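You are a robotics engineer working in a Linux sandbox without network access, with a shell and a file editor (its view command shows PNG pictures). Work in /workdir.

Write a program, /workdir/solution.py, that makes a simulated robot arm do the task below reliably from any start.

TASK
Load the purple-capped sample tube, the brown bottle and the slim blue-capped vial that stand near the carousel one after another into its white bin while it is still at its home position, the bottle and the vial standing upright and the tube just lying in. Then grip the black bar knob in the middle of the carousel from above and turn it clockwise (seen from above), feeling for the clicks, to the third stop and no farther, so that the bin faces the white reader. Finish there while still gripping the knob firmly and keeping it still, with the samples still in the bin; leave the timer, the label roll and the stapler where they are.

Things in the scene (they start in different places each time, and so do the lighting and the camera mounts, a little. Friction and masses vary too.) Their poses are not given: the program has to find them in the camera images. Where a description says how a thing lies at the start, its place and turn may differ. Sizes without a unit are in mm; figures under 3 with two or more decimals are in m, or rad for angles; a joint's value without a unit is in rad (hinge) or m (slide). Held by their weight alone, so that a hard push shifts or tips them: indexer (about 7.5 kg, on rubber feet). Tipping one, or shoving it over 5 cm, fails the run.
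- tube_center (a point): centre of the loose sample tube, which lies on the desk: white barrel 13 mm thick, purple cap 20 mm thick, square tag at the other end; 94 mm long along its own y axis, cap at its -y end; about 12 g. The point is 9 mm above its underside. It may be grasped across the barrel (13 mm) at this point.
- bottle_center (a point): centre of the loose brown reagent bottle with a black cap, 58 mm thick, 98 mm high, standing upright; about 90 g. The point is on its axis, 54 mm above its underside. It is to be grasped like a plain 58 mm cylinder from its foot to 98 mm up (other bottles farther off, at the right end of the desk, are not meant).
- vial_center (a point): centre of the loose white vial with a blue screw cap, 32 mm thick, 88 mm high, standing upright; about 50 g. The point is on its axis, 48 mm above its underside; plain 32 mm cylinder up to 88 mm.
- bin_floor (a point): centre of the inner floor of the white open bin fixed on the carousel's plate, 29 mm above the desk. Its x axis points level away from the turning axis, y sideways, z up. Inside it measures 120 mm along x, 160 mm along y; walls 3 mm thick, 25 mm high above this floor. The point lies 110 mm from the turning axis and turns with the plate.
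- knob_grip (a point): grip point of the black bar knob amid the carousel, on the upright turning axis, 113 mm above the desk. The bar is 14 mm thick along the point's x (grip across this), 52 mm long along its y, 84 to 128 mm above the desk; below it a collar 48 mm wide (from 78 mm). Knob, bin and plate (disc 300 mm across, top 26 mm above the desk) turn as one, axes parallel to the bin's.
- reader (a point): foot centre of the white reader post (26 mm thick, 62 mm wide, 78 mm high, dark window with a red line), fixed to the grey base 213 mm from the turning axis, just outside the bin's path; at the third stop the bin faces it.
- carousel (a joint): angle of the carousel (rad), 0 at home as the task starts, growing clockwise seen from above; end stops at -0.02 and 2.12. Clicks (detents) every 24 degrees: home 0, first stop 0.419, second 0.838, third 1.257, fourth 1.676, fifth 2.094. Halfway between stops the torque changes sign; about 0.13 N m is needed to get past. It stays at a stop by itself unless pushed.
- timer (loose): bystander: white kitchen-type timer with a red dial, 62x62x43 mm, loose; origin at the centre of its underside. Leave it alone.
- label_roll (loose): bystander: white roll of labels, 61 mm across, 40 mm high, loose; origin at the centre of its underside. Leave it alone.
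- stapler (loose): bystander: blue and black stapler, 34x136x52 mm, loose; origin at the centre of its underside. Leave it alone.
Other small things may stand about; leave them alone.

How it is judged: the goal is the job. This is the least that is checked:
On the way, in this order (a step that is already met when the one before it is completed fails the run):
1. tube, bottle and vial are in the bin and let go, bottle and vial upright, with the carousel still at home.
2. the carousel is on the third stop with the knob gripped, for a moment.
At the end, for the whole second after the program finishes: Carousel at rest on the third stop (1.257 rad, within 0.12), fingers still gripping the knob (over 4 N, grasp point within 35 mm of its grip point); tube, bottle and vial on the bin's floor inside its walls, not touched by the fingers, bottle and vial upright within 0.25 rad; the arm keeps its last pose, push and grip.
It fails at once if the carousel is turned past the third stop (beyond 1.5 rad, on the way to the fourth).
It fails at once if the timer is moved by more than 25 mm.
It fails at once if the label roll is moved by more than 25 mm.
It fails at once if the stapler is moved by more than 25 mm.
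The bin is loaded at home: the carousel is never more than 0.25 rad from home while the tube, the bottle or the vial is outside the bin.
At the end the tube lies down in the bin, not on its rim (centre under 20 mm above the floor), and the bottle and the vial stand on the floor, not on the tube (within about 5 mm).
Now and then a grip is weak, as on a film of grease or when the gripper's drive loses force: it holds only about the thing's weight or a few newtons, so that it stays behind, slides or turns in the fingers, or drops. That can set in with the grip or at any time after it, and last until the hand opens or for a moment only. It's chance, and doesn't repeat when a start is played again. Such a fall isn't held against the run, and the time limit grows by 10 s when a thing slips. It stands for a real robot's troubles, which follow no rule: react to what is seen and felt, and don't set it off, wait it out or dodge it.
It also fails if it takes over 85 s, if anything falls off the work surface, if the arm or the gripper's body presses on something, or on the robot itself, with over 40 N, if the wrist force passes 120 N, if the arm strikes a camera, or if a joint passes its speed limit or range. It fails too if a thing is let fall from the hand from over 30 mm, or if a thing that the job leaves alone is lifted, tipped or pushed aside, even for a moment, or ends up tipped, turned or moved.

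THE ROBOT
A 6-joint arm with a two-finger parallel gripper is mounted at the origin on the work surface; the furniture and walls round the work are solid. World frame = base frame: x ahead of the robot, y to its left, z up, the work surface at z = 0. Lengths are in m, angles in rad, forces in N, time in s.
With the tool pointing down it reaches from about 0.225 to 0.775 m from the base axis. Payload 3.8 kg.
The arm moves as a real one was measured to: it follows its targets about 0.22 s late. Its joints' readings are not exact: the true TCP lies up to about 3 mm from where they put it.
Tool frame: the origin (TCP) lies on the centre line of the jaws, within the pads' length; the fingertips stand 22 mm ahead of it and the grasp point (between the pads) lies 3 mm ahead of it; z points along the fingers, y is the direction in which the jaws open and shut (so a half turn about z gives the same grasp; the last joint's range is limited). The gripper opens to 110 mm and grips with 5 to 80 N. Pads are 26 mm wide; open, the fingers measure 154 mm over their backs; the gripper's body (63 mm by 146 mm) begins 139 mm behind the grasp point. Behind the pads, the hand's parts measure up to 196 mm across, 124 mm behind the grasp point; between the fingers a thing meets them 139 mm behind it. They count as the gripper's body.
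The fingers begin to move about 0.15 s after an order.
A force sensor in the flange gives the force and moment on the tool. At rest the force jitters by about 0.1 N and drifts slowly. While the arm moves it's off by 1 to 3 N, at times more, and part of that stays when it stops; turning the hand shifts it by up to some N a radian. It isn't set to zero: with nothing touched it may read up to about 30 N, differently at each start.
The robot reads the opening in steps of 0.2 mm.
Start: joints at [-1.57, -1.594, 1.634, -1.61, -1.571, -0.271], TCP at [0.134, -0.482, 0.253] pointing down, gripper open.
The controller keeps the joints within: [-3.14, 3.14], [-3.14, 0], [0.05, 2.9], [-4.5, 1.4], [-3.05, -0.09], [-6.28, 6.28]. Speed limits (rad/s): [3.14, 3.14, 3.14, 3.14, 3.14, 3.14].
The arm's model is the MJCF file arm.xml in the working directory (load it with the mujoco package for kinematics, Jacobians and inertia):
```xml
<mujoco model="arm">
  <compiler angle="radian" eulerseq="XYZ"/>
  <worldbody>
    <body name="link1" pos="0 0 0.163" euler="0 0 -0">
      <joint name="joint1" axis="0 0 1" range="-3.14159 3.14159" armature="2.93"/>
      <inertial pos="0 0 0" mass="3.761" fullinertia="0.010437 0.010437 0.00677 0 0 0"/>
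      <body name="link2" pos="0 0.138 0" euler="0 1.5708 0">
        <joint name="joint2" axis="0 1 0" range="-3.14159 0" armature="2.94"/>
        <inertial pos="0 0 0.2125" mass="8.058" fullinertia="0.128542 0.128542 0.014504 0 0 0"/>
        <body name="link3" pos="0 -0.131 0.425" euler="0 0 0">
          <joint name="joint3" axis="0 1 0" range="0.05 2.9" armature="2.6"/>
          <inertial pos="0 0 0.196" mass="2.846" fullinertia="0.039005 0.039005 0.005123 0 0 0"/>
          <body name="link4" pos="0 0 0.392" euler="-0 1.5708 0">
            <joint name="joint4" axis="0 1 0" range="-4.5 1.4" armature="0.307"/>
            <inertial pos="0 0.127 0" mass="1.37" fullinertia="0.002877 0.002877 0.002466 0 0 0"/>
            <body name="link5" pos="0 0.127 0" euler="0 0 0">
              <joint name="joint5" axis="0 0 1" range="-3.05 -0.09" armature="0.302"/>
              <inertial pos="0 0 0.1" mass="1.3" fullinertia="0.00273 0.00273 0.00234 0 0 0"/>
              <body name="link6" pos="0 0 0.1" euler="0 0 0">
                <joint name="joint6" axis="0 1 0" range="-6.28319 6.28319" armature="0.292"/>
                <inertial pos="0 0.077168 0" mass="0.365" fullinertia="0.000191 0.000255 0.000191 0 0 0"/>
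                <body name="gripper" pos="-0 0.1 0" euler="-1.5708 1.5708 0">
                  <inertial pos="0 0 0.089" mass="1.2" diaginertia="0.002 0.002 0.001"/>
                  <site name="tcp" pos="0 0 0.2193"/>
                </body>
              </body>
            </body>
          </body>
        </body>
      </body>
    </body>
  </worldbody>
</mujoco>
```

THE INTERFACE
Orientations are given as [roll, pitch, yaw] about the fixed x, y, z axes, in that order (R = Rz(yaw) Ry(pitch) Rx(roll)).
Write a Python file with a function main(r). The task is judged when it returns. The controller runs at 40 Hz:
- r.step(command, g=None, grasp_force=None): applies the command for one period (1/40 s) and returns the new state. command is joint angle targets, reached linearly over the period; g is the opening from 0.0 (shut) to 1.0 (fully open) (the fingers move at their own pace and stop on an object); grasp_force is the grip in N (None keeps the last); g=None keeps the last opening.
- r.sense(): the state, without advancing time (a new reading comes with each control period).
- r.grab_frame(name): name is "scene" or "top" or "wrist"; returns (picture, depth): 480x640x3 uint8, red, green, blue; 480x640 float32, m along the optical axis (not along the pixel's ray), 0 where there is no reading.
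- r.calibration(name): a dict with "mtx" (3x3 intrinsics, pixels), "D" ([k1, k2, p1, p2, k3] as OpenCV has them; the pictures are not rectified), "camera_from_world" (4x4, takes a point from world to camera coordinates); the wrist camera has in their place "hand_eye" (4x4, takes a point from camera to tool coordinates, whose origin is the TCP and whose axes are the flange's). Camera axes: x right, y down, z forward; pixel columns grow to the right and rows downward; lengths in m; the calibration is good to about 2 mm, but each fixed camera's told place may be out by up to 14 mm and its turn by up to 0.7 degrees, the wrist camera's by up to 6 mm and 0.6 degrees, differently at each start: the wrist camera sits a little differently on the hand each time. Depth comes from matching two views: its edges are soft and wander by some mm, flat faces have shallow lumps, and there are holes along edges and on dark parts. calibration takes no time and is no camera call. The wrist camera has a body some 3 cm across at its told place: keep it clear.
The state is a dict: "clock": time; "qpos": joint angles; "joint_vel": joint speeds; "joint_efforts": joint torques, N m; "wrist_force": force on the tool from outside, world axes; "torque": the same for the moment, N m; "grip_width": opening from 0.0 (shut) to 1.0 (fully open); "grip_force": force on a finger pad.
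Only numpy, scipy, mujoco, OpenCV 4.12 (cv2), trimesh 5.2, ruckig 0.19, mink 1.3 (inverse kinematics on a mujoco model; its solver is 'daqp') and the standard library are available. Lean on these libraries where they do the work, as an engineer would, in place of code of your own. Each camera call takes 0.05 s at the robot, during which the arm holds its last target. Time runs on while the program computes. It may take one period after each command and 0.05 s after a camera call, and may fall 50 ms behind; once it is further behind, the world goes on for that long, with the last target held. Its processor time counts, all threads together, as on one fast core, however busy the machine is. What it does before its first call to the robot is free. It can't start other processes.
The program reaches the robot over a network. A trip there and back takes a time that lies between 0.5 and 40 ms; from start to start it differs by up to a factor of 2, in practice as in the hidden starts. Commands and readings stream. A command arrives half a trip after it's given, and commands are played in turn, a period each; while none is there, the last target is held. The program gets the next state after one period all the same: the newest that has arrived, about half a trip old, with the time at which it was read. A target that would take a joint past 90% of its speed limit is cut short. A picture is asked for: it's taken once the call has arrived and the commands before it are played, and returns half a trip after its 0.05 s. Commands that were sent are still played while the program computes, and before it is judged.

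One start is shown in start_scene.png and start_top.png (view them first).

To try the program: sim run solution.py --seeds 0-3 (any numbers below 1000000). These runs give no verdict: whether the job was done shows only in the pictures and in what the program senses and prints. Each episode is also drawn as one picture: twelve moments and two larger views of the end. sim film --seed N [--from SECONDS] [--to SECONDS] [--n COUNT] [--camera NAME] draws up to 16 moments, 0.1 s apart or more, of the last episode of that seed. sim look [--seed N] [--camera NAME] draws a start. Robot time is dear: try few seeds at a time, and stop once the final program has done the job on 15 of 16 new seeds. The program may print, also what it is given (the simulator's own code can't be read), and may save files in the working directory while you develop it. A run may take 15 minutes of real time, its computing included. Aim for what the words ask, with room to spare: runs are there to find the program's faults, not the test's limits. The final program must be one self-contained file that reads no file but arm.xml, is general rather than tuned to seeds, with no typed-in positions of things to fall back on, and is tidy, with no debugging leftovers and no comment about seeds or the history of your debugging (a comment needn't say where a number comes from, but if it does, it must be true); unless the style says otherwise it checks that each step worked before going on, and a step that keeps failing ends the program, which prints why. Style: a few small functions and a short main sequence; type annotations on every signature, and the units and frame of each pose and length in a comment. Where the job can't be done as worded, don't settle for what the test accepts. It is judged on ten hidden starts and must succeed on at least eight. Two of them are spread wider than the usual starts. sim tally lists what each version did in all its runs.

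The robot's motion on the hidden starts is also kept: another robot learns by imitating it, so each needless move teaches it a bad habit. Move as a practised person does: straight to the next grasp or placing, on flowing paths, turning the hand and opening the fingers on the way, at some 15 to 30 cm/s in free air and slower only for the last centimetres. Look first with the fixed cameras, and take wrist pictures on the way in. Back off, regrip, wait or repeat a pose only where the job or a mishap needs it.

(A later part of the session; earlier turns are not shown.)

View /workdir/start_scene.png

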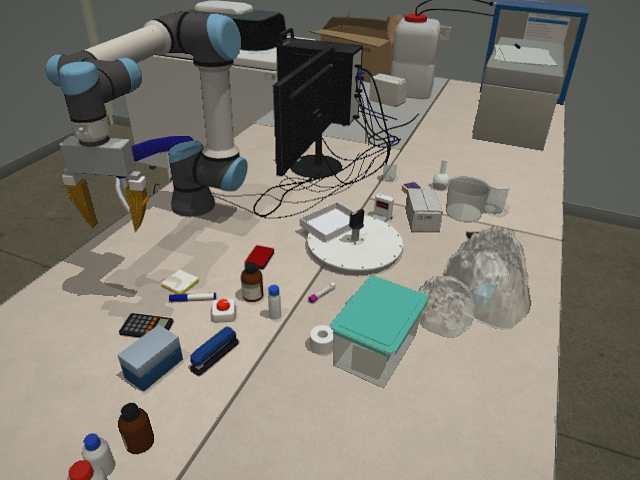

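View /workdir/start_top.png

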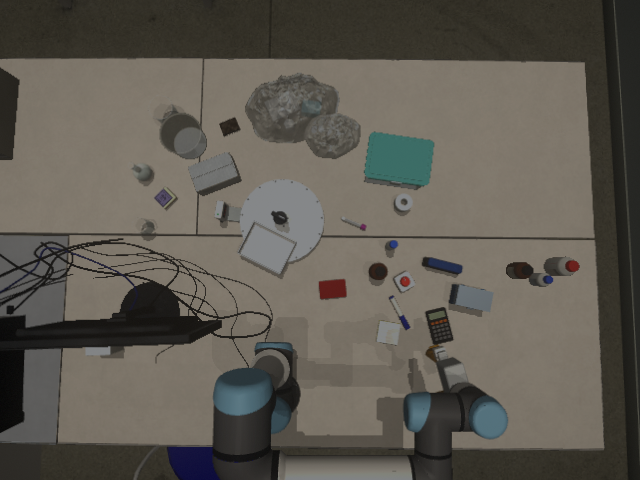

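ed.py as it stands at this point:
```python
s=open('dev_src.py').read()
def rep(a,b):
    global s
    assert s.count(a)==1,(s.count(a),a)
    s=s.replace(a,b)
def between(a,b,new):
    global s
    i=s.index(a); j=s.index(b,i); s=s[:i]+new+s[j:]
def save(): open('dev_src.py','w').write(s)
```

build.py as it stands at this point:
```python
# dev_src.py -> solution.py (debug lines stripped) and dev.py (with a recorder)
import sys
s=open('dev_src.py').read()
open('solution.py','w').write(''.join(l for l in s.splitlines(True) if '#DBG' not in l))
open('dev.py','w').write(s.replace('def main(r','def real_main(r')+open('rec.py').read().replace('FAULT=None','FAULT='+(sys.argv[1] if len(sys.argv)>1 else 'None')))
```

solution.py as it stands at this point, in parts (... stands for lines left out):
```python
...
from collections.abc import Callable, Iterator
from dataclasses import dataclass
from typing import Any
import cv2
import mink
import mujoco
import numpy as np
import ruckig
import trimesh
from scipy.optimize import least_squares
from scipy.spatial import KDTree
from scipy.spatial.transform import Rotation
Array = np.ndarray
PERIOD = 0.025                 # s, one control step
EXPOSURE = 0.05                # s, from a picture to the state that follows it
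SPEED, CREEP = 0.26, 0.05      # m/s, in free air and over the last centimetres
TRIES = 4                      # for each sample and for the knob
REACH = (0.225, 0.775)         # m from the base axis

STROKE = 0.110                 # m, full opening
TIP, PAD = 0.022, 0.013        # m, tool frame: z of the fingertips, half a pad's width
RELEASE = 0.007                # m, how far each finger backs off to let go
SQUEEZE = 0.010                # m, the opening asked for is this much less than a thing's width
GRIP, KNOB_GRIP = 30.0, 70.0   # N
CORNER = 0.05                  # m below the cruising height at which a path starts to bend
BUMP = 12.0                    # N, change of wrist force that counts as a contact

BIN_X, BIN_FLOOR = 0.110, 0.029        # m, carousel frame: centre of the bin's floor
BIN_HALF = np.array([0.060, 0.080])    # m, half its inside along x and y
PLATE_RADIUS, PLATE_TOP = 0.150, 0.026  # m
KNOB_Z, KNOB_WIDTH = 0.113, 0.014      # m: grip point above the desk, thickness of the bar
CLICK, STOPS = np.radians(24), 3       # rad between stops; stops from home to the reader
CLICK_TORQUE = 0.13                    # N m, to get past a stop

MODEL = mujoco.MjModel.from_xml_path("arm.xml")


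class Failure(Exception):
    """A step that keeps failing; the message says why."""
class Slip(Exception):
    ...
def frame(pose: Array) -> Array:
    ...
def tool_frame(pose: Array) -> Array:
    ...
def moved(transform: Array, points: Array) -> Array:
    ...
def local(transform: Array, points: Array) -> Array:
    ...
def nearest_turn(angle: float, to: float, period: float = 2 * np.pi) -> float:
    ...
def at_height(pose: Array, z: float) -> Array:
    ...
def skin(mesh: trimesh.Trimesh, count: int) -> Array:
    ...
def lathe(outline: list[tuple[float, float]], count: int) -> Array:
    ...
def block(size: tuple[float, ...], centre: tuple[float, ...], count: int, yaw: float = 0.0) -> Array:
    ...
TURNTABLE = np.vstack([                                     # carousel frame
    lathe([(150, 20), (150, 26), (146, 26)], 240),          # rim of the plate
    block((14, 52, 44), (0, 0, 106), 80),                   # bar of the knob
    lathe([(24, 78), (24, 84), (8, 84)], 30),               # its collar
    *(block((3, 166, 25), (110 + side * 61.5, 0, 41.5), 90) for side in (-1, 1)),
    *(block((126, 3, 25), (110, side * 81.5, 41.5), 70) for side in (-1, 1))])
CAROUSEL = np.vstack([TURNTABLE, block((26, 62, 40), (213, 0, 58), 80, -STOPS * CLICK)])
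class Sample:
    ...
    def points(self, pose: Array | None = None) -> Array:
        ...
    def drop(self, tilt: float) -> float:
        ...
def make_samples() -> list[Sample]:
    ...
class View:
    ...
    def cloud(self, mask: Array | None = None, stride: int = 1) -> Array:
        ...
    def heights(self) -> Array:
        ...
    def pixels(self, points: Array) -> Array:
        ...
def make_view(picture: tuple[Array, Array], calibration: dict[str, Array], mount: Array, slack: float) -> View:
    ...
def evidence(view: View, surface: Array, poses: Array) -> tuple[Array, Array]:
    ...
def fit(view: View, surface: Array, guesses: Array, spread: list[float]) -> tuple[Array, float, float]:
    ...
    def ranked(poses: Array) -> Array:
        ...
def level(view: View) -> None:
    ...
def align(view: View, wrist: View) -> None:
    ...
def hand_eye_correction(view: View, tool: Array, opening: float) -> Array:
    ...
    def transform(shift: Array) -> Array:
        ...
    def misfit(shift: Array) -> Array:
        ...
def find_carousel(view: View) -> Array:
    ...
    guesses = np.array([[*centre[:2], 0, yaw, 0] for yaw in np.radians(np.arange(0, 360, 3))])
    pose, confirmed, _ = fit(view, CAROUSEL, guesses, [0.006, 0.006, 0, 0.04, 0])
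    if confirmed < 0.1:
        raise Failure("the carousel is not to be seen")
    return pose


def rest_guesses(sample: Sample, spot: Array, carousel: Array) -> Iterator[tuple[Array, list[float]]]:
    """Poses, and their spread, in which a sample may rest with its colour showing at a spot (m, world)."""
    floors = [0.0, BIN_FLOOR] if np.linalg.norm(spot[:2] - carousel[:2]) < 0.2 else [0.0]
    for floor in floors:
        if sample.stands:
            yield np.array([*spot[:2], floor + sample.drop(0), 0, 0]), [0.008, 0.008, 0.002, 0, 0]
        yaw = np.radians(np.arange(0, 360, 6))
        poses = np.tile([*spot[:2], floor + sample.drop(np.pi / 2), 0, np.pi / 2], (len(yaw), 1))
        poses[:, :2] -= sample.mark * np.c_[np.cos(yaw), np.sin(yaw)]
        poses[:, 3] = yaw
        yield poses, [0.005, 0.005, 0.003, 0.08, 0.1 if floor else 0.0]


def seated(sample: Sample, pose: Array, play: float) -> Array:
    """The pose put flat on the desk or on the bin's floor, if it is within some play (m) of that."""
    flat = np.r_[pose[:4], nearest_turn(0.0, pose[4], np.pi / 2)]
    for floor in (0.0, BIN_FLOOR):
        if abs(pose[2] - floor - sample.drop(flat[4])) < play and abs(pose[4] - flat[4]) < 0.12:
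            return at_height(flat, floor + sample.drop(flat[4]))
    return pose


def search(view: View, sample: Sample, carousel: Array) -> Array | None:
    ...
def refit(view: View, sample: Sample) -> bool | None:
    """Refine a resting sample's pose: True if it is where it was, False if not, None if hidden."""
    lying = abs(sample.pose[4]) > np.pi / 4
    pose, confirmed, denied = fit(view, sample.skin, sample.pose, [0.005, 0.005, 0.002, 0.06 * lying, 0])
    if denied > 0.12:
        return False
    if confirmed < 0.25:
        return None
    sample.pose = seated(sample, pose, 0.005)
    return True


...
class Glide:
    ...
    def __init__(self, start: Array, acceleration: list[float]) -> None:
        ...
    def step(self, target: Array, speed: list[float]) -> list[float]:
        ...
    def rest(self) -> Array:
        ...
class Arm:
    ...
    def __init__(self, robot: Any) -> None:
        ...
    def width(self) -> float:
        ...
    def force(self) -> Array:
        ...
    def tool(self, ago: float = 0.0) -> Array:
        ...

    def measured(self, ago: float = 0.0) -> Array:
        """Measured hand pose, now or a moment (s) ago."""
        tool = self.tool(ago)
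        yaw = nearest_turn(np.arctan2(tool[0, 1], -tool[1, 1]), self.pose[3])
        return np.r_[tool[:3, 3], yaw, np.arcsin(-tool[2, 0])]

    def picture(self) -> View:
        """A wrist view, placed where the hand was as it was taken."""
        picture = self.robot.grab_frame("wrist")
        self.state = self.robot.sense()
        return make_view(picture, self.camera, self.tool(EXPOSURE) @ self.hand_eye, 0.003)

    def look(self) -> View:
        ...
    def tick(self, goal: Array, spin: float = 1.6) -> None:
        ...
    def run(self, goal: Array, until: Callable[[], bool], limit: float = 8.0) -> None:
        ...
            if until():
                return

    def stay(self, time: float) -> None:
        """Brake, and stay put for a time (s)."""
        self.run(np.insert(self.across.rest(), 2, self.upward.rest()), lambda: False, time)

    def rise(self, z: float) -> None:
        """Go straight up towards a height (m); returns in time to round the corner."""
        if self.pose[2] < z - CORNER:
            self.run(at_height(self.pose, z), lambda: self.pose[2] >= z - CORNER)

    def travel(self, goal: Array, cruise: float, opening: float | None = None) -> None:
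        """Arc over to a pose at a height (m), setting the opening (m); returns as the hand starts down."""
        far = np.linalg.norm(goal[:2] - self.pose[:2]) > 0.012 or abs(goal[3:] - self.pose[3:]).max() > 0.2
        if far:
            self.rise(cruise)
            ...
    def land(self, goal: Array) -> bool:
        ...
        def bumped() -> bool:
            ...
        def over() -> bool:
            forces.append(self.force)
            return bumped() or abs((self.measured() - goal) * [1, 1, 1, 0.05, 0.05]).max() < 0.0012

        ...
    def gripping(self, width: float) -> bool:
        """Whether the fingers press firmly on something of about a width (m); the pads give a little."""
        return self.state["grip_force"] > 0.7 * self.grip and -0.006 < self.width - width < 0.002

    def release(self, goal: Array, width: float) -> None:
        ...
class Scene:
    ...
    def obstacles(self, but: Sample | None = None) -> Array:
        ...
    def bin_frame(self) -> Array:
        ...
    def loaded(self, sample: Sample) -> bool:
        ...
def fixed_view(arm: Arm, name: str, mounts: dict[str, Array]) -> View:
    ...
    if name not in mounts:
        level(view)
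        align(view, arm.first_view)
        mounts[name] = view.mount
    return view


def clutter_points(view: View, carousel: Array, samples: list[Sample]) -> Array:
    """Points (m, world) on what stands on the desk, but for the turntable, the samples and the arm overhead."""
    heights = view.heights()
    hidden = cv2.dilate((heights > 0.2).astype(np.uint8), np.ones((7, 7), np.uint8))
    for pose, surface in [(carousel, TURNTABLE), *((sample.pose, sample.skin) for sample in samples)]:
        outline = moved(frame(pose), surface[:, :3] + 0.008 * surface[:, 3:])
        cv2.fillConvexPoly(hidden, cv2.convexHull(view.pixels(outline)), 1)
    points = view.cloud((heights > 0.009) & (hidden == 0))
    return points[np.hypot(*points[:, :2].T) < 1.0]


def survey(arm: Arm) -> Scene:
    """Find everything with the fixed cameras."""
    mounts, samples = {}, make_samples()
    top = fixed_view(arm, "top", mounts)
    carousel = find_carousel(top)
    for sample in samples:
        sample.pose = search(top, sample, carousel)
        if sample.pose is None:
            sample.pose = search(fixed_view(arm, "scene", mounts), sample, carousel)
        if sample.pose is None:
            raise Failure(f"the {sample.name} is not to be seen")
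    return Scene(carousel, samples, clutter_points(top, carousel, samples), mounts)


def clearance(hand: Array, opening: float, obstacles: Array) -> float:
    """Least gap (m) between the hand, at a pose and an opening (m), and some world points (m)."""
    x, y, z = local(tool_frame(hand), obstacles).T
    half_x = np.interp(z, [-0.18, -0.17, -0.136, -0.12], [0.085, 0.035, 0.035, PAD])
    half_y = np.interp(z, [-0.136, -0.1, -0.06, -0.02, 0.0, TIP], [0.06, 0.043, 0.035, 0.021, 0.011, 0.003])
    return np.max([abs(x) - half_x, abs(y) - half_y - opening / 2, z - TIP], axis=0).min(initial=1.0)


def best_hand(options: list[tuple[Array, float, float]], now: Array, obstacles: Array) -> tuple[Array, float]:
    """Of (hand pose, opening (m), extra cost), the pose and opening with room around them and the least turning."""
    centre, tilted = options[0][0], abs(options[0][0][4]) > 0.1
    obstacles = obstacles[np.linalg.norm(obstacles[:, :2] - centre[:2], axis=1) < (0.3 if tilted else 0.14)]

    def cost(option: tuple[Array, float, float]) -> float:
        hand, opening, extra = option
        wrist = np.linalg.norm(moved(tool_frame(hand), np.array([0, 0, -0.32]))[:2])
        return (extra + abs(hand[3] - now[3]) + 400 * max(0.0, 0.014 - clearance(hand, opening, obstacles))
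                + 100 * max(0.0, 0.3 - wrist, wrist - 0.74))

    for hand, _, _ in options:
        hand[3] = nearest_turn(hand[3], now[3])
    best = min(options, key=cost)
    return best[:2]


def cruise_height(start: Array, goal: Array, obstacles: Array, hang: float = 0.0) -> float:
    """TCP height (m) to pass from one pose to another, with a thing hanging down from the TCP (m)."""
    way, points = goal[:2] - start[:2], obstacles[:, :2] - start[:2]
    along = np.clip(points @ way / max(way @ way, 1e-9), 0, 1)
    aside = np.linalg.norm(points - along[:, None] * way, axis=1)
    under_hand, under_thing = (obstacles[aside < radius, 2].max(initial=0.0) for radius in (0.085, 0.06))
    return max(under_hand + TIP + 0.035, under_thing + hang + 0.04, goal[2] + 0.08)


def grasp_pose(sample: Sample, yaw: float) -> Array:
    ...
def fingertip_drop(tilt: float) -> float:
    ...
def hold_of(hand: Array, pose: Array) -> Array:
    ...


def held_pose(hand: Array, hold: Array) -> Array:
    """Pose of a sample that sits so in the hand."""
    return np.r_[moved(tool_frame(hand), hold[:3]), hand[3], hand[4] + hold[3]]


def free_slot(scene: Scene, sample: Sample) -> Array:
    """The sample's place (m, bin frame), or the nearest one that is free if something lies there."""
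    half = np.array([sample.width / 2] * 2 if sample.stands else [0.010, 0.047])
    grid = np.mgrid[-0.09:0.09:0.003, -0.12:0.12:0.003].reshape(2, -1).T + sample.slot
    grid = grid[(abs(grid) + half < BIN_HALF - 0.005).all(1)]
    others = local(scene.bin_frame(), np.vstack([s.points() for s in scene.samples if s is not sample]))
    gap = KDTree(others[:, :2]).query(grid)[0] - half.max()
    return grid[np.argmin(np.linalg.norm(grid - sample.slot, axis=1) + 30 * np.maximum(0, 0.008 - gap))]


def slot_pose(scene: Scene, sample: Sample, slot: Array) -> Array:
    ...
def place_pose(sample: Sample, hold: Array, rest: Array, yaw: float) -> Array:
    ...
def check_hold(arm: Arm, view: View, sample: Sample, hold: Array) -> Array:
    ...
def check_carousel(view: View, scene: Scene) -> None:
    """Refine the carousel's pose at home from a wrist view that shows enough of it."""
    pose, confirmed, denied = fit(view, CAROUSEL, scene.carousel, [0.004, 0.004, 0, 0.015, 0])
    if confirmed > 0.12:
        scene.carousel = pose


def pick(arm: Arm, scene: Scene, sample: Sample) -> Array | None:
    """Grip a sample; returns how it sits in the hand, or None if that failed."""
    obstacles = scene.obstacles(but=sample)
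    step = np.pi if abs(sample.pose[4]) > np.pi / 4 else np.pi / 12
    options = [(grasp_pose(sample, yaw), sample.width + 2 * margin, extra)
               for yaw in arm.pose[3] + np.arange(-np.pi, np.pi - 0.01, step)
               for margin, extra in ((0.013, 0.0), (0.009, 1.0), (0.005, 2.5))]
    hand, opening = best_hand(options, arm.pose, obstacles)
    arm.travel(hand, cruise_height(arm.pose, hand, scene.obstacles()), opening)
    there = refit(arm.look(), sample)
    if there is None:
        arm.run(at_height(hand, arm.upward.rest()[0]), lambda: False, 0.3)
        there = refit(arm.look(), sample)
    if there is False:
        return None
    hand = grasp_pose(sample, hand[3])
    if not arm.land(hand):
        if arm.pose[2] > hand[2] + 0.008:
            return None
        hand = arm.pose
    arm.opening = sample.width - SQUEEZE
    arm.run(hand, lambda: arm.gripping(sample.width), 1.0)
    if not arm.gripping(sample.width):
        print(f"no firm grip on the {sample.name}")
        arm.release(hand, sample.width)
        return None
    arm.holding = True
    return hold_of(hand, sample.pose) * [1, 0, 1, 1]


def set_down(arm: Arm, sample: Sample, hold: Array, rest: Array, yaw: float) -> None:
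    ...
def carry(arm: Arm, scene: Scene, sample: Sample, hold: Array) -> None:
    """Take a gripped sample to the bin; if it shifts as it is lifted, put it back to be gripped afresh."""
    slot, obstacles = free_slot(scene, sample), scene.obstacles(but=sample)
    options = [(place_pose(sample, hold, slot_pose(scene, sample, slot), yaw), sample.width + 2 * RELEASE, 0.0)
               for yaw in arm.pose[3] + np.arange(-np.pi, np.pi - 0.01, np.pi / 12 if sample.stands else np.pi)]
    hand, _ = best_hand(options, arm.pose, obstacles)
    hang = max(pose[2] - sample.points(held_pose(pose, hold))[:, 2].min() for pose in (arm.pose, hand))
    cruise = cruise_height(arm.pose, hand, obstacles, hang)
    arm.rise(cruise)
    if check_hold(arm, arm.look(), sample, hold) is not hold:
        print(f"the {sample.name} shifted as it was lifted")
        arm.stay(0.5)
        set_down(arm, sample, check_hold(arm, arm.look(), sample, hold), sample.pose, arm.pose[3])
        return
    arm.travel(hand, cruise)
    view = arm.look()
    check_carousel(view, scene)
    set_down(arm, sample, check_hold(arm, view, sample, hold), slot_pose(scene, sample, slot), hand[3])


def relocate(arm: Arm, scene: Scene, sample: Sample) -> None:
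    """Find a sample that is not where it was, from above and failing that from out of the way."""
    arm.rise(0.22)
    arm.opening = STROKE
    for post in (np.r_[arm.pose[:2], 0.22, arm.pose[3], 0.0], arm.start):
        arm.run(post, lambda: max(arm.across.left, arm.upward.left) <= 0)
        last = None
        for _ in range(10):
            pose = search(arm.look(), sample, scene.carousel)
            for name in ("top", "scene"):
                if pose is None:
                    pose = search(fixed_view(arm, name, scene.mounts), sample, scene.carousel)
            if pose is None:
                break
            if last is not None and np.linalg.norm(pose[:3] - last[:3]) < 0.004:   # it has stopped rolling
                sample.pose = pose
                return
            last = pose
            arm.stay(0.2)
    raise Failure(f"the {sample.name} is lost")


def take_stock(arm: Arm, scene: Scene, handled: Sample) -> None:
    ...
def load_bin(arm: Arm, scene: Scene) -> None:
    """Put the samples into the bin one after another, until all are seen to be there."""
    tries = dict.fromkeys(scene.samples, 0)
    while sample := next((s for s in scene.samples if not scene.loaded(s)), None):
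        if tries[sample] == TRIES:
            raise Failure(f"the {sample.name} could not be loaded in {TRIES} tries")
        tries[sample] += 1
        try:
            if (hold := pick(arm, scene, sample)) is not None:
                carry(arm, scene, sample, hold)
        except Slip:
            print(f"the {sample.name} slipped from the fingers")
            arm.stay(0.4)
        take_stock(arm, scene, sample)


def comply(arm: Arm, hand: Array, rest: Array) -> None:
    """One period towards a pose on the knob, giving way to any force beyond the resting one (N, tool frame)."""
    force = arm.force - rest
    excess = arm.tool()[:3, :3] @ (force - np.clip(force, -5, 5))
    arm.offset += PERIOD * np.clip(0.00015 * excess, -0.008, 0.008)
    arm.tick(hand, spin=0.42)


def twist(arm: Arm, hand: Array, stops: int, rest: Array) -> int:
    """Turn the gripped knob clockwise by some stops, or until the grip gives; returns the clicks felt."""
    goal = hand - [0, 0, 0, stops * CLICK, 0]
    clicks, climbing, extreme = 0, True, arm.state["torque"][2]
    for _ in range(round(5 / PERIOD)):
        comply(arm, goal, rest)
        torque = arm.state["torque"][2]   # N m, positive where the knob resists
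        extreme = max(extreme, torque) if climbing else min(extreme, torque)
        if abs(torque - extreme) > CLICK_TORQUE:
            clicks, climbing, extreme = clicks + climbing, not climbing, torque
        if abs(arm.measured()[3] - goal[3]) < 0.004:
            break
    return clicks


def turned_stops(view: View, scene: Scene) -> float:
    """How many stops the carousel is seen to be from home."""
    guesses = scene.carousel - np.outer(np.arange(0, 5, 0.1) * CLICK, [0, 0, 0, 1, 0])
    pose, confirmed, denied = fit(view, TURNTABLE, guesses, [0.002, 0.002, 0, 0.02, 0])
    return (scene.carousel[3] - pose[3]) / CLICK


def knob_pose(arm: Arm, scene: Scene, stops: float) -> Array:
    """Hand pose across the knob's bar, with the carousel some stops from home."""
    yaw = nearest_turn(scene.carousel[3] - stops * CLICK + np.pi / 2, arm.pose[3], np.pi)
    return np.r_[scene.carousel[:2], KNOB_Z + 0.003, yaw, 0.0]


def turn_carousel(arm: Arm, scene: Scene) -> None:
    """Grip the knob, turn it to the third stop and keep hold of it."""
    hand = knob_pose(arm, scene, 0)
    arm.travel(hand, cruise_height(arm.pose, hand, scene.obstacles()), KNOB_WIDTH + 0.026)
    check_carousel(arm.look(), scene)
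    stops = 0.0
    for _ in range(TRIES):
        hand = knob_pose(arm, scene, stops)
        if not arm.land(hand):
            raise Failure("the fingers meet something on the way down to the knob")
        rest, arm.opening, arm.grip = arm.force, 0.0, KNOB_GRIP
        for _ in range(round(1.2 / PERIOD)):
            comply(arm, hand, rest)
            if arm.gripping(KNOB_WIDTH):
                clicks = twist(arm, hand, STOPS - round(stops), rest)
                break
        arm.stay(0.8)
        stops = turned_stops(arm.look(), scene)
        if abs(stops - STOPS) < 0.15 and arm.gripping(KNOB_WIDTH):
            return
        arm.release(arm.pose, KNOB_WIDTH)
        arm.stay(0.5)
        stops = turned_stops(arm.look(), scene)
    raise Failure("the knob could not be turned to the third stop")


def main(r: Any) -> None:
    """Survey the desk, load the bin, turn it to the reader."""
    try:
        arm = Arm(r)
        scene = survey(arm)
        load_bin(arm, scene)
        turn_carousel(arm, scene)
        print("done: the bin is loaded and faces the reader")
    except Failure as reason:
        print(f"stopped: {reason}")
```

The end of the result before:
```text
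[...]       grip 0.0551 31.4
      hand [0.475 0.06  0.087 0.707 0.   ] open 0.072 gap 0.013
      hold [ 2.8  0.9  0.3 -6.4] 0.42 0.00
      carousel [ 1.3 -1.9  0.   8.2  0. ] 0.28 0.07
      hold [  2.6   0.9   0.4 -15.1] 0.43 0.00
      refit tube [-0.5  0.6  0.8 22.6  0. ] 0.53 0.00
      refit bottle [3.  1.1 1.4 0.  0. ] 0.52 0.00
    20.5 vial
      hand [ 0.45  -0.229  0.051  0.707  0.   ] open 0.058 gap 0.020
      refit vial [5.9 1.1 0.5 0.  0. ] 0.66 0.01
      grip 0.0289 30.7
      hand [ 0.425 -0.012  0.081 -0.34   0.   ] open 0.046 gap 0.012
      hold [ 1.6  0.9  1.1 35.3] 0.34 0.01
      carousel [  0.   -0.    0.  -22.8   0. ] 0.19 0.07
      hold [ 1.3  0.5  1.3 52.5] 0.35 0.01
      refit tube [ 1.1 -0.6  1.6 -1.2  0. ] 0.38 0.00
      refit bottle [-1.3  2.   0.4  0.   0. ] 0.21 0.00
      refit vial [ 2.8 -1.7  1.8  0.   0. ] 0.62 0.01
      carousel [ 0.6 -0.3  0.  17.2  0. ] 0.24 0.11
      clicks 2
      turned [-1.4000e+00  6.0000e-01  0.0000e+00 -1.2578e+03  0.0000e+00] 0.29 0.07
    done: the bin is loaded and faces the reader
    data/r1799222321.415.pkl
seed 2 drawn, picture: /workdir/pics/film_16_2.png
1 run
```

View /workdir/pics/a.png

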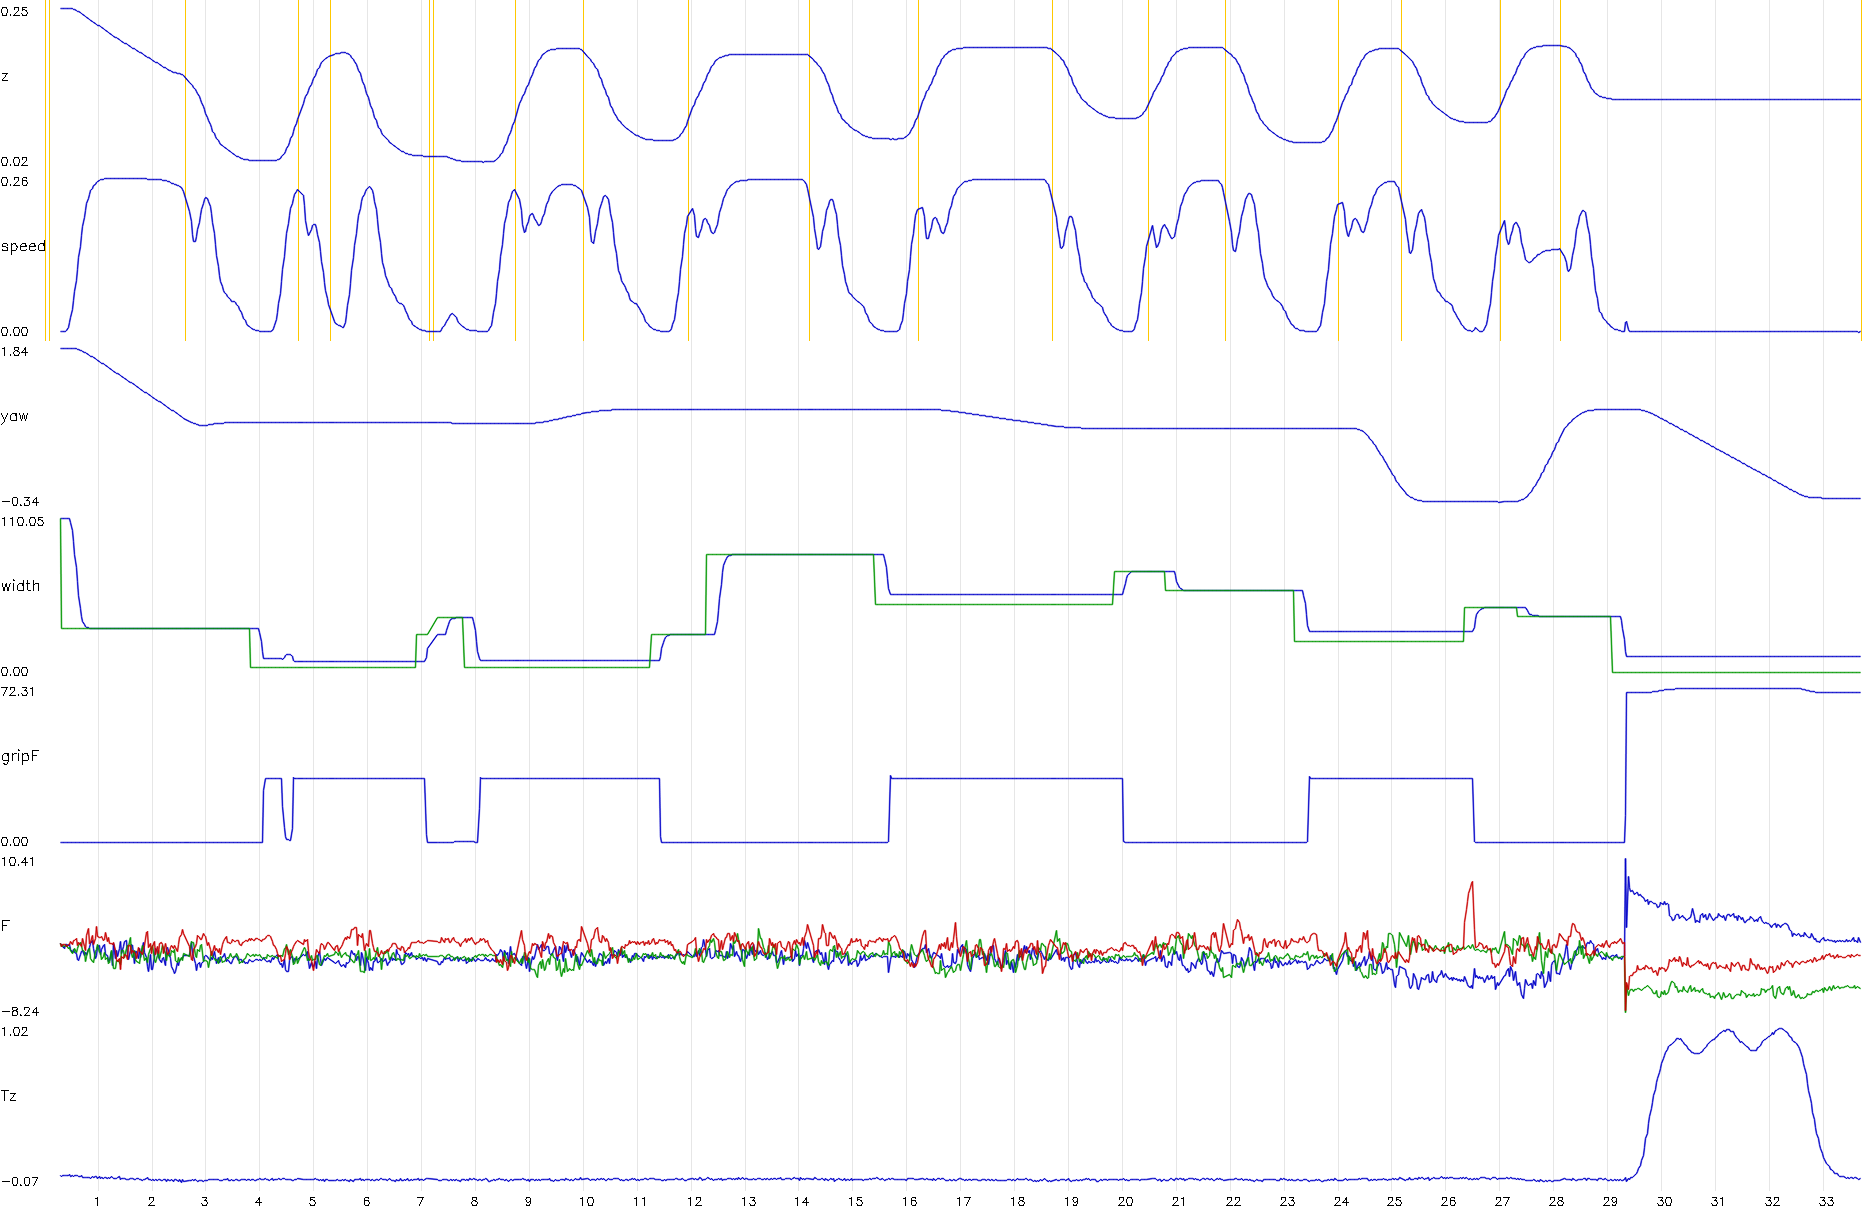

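```bash
cd /workdir; python - <<'E'
from ed import *
rep("SQUEEZE = 0.010 ","SQUEEZE = 0.012 ")
rep("-0.006 < self.width - width < 0.002","-0.008 < self.width - width < 0.003")
rep("CLICK_TORQUE = 0.13                    # N m, to get past a stop","CLICK_SWING = 0.05                     # N m, least fall of the torque that counts as a click")
rep("[0.004, 0.004, 0, 0.015, 0]","[0.006, 0.006, 0, 0.015, 0]")
rep("[0.005, 0.005, 0.002, 0.06 * lying, 0]","[0.006, 0.006, 0.002, 0.06 * lying, 0]")
between("def rest_guesses(","def seated(",'''def rest_guesses(sample: Sample, spot: Array, carousel: Array) -> Iterator[tuple[Array, list[float]]]:
    """Poses, and their spread, in which a sample may rest with its colour showing at a spot (m, world)."""
    def lying(z: float, tilts: list[float]) -> Array:
        poses = np.array([[*spot[:2], z, yaw, np.pi / 2 + tilt] for yaw in np.arange(0, 6.28, 0.1) for tilt in tilts])
        poses[:, :3] -= sample.mark * frame(poses)[:, :3, 2]
        return poses

    on_carousel = np.linalg.norm(spot[:2] - carousel[:2]) < 0.22
    for floor in (0.0, BIN_FLOOR)[:sample.stands * (1 + on_carousel)]:
        yield np.array([*spot[:2], floor + sample.drop(0), 0, 0]), [0.008, 0.008, 0.002, 0, 0]
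    yield lying(sample.drop(np.pi / 2), [0.0]), [0.005, 0.005, 0.003, 0.08, 0]
    if on_carousel:   # it may lean on the plate's edge or the bin's rim
        yield lying(spot[2] - 0.4 * sample.width, [-0.3, 0.0, 0.3]), [0.005, 0.005, 0.004, 0.08, 0.1]


''')
rep('''    def rise(self, z: float) -> None:
        """Go straight up towards a height (m); returns in time to round the corner."""
        if self.pose[2] < z - CORNER:
            self.run(at_height(self.pose, z), lambda: self.pose[2] >= z - CORNER)
''','''    def rise(self, z: float, unless: Callable[[], bool] = lambda: False) -> None:
        """Go straight up towards a height (m); returns in time to round the corner."""
        if self.pose[2] < z - CORNER:
            self.run(at_height(self.pose, z), lambda: self.pose[2] >= z - CORNER or unless())
''')
rep('''    def picture(self)''','''    def links(self) -> Array:
        """Points (m, world) along the arm, from its base to the TCP."""
        corners = np.vstack([self.joints.data.xpos, self.pose[:3]])
        return np.linspace(corners[:-1], corners[1:], 12).reshape(-1, 3)

    def picture(self)''')
between("def clutter_points(","def survey(",'''def clutter_points(view: View, carousel: Array, samples: list[Sample], links: Array) -> Array:
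    """Points (m, world) on what stands on the desk, but for the turntable, the samples and the arm's links."""
    heights = view.heights()
    hidden = heights > 0.15
    hidden[hidden] = KDTree(links).query(view.cloud(hidden), distance_upper_bound=0.16)[0] < 0.16
    hidden = cv2.dilate(hidden.astype(np.uint8), np.ones((7, 7), np.uint8))
    for pose, surface in [(carousel, TURNTABLE), *((sample.pose, sample.skin) for sample in samples)]:
        outline = moved(frame(pose), surface[:, :3] + 0.008 * surface[:, 3:])
        cv2.fillConvexPoly(hidden, cv2.convexHull(view.pixels(outline)), 1)
    points = view.cloud((heights > 0.009) & (hidden == 0))
    return points[np.hypot(*points[:, :2].T) < 1.0]


''')
rep("clutter_points(top, carousel, samples)","clutter_points(top, carousel, samples, arm.links())")
between("def best_hand(","def cruise_height(",'''def best_hand(options: list[tuple[Array, float, float]], now: Array, obstacles: Array,
              room: float) -> tuple[Array, float]:
    """Of (hand pose, opening (m), extra cost), the pose and opening that leave some room (m) for the least motion."""
    centre, tilted = options[0][0], abs(options[0][0][4]) > 0.1
    obstacles = obstacles[np.linalg.norm(obstacles[:, :2] - centre[:2], axis=1) < (0.35 if tilted else 0.15)]

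    def wrist(hand: Array) -> Array:
        return moved(tool_frame(hand), np.array([0, 0, -0.32]))[:2]

    def cost(option: tuple[Array, float, float]) -> float:
        hand, opening, extra = option
        reach = np.linalg.norm(wrist(hand))
        return (extra + abs(hand[3] - now[3]) + 10 * np.linalg.norm(wrist(hand) - wrist(now))
                + 400 * max(0.0, room - clearance(hand, opening, obstacles))
                + 100 * max(0.0, 0.3 - reach, reach - 0.74))

    for hand, _, _ in options:
        hand[3] = nearest_turn(hand[3], now[3])
    best = min(options, key=cost)
    print(f"  hand {np.round(best[0], 3)} open {best[1]:.3f} gap {clearance(*best[:2], obstacles):.3f}")  #DBG
    return best[:2]


''')
rep("best_hand(options, arm.pose, obstacles)\n    arm.travel","best_hand(options, arm.pose, obstacles, 0.013)\n    arm.travel")
rep("best_hand(options, arm.pose, obstacles)\n    hang","best_hand(options, arm.pose, obstacles, 0.008)\n    hang")
rep('''sample: Sample) -> Array:
    """The sample's place (m, bin frame), or the nearest one that is free if something lies there."""''','''sample: Sample) -> tuple[Array, float]:
    """The free spot (m, bin frame) nearest to the sample's own place, and its gap (m) to the other samples."""''')
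rep('''    return grid[np.argmin(np.linalg.norm(grid - sample.slot, axis=1) + 30 * np.maximum(0, 0.008 - gap))]
''','''    best = np.argmin(np.linalg.norm(grid - sample.slot, axis=1) + 30 * np.maximum(0, 0.008 - gap))
    return grid[best], gap[best]


def next_sample(scene: Scene) -> Sample | None:
    """The first sample not yet loaded or, if there is no room for it, the one that came to rest in its way."""
    waiting = [sample for sample in scene.samples if not scene.loaded(sample)]
    strays = [sample for sample in scene.samples if sample not in waiting]
    if waiting and strays and free_slot(scene, waiting[0])[1] < 0.004:
        return max(strays, key=lambda s: np.linalg.norm(local(scene.bin_frame(), s.pose[:3])[:2] - s.slot))
    return waiting[0] if waiting else None
''')
rep("free_slot(scene, sample), scene","free_slot(scene, sample)[0], scene")
rep("next((s for s in scene.samples if not scene.loaded(s)), None)","next_sample(scene)")
between("    arm.rise(cruise)\n    if check_hold","    arm.travel(hand, cruise)\n    view",'''    arm.rise(cruise, unless=lambda: not arm.gripping(sample.width))
    if not arm.gripping(sample.width) or check_hold(arm, arm.look(), sample, hold) is not hold:
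        arm.stay(0.45)
        seen = check_hold(arm, arm.look(), sample, hold)
        if seen is not hold or not arm.gripping(sample.width):
            print(f"the grip on the {sample.name} gave way as it was lifted")
            set_down(arm, sample, seen, sample.pose, arm.pose[3])
            return
''')
rep('''    arm.opening = STROKE
    for post in (np.r_[arm.pose[:2], 0.22, arm.pose[3], 0.0], arm.start):
        arm.run(post, lambda: max(arm.across.left, arm.upward.left) <= 0)
''','''    for post in (np.r_[arm.pose[:2], 0.22, arm.pose[3], 0.0], arm.start):
        arm.run(post, lambda: arm.pose[2] > 0.21)
        arm.opening = STROKE
        arm.run(post, lambda: arm.near(post, 0.003))
''')
rep('''    def links(''','''    def near(self, goal: Array, play: float) -> bool:
        """Whether the fingers are within some play (m) of a pose."""
        return abs((self.measured() - goal) * [1, 1, 1, 0.05, 0.05]).max() < play

    def links(''')
rep("abs((self.measured() - goal) * [1, 1, 1, 0.05, 0.05]).max() < 0.0012","self.near(goal, 0.0012)")
between("def twist(","def knob_pose(",'''def twist(arm: Arm, hand: Array, stops: float, rest: Array) -> int:
    """Turn the gripped knob clockwise by some stops, or until the grip gives; returns the clicks felt.

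    The knob is damped, so each click is a peak on top of a steady torque. The turn ends on the
    stop after the last click wanted, and never goes beyond the angle of that many stops.
    """
    goal = hand - [0, 0, 0, stops * CLICK, 0]
    torques, clicks, climbing, extreme = [], 0, True, -np.inf
    for _ in range(round(6 / PERIOD)):
        comply(arm, goal, rest)
        torques.append(arm.state["torque"][2])   # N m, world: positive where the knob resists
        torque, yaw = np.mean(torques[-4:]), arm.measured()[3]
        extreme = max(extreme, torque) if climbing else min(extreme, torque)
        if abs(torque - extreme) > CLICK_SWING and hand[3] - yaw > 0.1:
            clicks, climbing, extreme = clicks + climbing, not climbing, torque
            print(f"  swing {clicks} {climbing} {hand[3] - yaw:.2f} {torque:.2f}")  #DBG
            if clicks == round(stops):
                goal[3] = max(goal[3], nearest_turn(goal[3], yaw - CLICK / 4, CLICK))
        if not arm.gripping(KNOB_WIDTH) or abs(yaw - goal[3]) < 0.005:
            break
    return clicks


def turned_stops(view: View, scene: Scene, felt: float) -> float:
    """How many stops the carousel is seen to be from home; the number felt if the view shows too little."""
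    guesses = scene.carousel - np.outer(np.arange(0, 5, 0.1) * CLICK, [0, 0, 0, 1, 0])
    pose, confirmed, denied = fit(view, TURNTABLE, guesses, [0.002, 0.002, 0, 0.02, 0])
    print(f"  turned {np.round((pose - scene.carousel) * 1000).astype(int)} {confirmed:.2f} {denied:.2f}")  #DBG
    return (scene.carousel[3] - pose[3]) / CLICK if confirmed > 0.12 else felt


''')
between("def turn_carousel(","def main(",'''def grip_knob(arm: Arm, hand: Array) -> Array:
    """Come down over the knob and close on it; returns the force at rest (N, tool frame)."""
    if not arm.land(hand):
        raise Failure("the fingers meet something on the way down to the knob")
    rest, arm.opening, arm.grip = arm.force, 0.0, KNOB_GRIP
    for _ in range(round(0.8 / PERIOD)):
        comply(arm, hand, rest)
        if arm.gripping(KNOB_WIDTH):
            break
    return rest


def turn_carousel(arm: Arm, scene: Scene) -> View:
    """Grip the knob, turn it to the third stop and keep hold of it; returns the last wrist view."""
    hand, stops = knob_pose(arm, scene, 0), 0.0
    arm.travel(hand, cruise_height(arm.pose, hand, scene.obstacles()), KNOB_WIDTH + 0.026)
    check_carousel(arm.look(), scene)
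    for _ in range(TRIES):
        hand = knob_pose(arm, scene, stops)
        if not arm.gripping(KNOB_WIDTH):
            rest = grip_knob(arm, hand)
        clicks = twist(arm, hand, STOPS - stops, rest) if arm.gripping(KNOB_WIDTH) else 0
        arm.stay(0.4)
        if not arm.gripping(KNOB_WIDTH):
            print("the grip on the knob gave way")
            arm.release(arm.pose, KNOB_WIDTH + 0.008)
        view = arm.look()
        stops = turned_stops(view, scene, stops + clicks)
        print(f"{clicks} clicks felt, the carousel is {stops:.2f} stops from home")
        if abs(stops - STOPS) < 0.15 and arm.gripping(KNOB_WIDTH):
            return view
    raise Failure("the knob could not be turned to the third stop")


def check_cargo(view: View, scene: Scene) -> None:
    """Make sure that the samples came round with the bin."""
    turned = frame(scene.carousel - [0, 0, 0, STOPS * CLICK, 0]) @ np.linalg.inv(frame(scene.carousel))
    for sample in scene.samples:
        sample.pose = np.r_[moved(turned, sample.pose[:3]), sample.pose[3] - STOPS * CLICK, sample.pose[4]]
        if refit(view, sample) is False:
            raise Failure(f"the {sample.name} left its place during the turn")


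''')
rep("        turn_carousel(arm, scene)\n","        check_cargo(turn_carousel(arm, scene), scene)\n")
save()
E
cat >> rec.py <<'E'

def drop(width, when):
    """open the fingers once, `when` s after first gripping a thing of this width"""
    st={}
    def f(s,q,g,force):
        if not s.log: return g,force
        x=s.log[-1][2]
        if 't' not in st and x['grip_force']>15 and abs(x['grip_width']*.11-width)<.007: st['t']=x['clock']
        if 't' in st and when<x['clock']-st['t']<when+.2: return g+.2,force
        return g,force
    return f
E
python - <<'E'
s=open('/workdir/rec.py').read()
s=s.replace("FAULT=None\n","")+"\nFAULT=None\n"
open('/workdir/rec.py','w').write(s)
E
python build.py "drop(.058,1.5)"; sim run dev.py --seeds 1
```

```text
seed 1: ran (33.56 s, 0.28 s of it while the program computed)
  peaks (forces smoothed over 0.04 s; joint_speed as a share of its limit): {'wrist_N': 13.26, 'joint_speed': 0.34}
  printed:
      tube [ 0.445 -0.299  0.009  1.841  1.571]
      bottle [ 0.491 -0.522  0.054  0.     0.   ]
      vial [ 0.59  -0.375  0.048  0.     0.   ]
    0.1 tube
      hand [ 0.445 -0.299  0.025  1.841  0.   ] open 0.039 gap 0.058
      refit tube [ 5.8  7.7  0.6 20.7  0. ] 0.22 0.00
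      refit tube [4.6 6.5 0.5 2.2 0. ] 0.63 0.00
      grip 0.0098 30.0
      hand [ 0.57  -0.041  0.055  1.138  0.   ] open 0.027 gap 0.006
      hold [-1.6  0.5 -2.3  7.2] 0.31 0.01
      carousel [ 5.5  5.7  0.  17.6  0. ] 0.24 0.05
      hold [-0.8  0.5 -2.3 11.1] 0.31 0.00
      refit tube [ 0.6 -0.6  0.3 -5.8  0. ] 0.62 0.00
    7.8 bottle
      hand [ 0.491 -0.522  0.057  1.156  0.   ] open 0.084 gap 0.016
      refit bottle [ 3.7 -1.8  1.1  0.   0. ] 0.57 0.00
      grip 0.0555 30.0
      hand [0.545 0.021 0.087 1.156 0.   ] open 0.072 gap 0.012
      hold [ 4.2  0.5 59.7 -1.3] 0.55 0.00
    the grip on the bottle gave way as it was lifted
    the bottle slipped from the fingers
      refit tube [ -1.1  -0.8  -0.2 -17.3   0. ] 0.00 0.00
      refit bottle [1.5 3.3 0.9 0.  0. ] 0.58 0.00
    12.7 bottle
      hand [ 0.497 -0.521  0.057  1.156  0.   ] open 0.084 gap 0.019
      refit bottle [-0.2 -0.2  1.2  0.   0. ] 0.58 0.00
      grip 0.0551 30.1
      hand [0.545 0.021 0.087 1.156 0.   ] open 0.072 gap 0.012
      hold [  0.9   0.8  -1.2 -12.6] 0.43 0.00
      carousel [-0.8  0.8  0.   6.   0. ] 0.26 0.08
      hold [-0.2  1.1 -0.8  4.6] 0.43 0.00
      refit tube [-0.9 -0.7  0.1 -1.4  0. ] 0.55 0.01
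      refit bottle [ 1.8 -0.6  0.9  0.   0. ] 0.51 0.00
    18.4 vial
      hand [ 0.59  -0.375  0.051  1.156  0.   ] open 0.058 gap 0.051
      refit vial [ 3.4  1.8 -1.   0.   0. ] 0.66 0.01
      grip 0.0289 30.2
      hand [ 0.507 -0.057  0.081  1.156  0.   ] open 0.046 gap 0.010
      hold [ 1.4 -1.1 12.1 16.2] 0.27 0.00
      hold [ 1.8  1.1  1.7 41.7] 0.34 0.01
      carousel [-1.5  0.4  0.   1.7  0. ] 0.19 0.05
      hold [ 1.7  1.3  1.6 50.7] 0.34 0.02
      refit tube [  3.    0.6   1.5 -39.7   0. ] 0.06 0.00
      refit bottle [-1.6 -0.6 -0.6  0.   0. ] 0.32 0.00
      refit vial [1.6 2.8 1.4 0.  0. ] 0.62 0.01
      carousel [ 3.8 -3.5  0.  -7.1  0. ] 0.27 0.10
      swing 1 False 0.32 0.90
      swing 1 True 0.50 0.89
      swing 2 False 0.72 0.94
      swing 2 True 0.92 0.89
      swing 3 False 1.14 0.93
      turned [   -1     0     0 -1244     0] 0.31 0.04
    3 clicks felt, the carousel is 2.97 stops from home
      refit tube [-2.1 -1.3  0.3 11.8  0. ] 0.51 0.02
      refit bottle [-0.9 -1.6  0.5  0.   0. ] 0.47 0.00
      refit vial [-1.6 -1.7  0.9  0.   0. ] 0.64 0.01
    done: the bin is loaded and faces the reader
    data/r1799222637.758.pkl
seed 1 drawn, picture: /workdir/pics/film_17_1.png
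1 run
```

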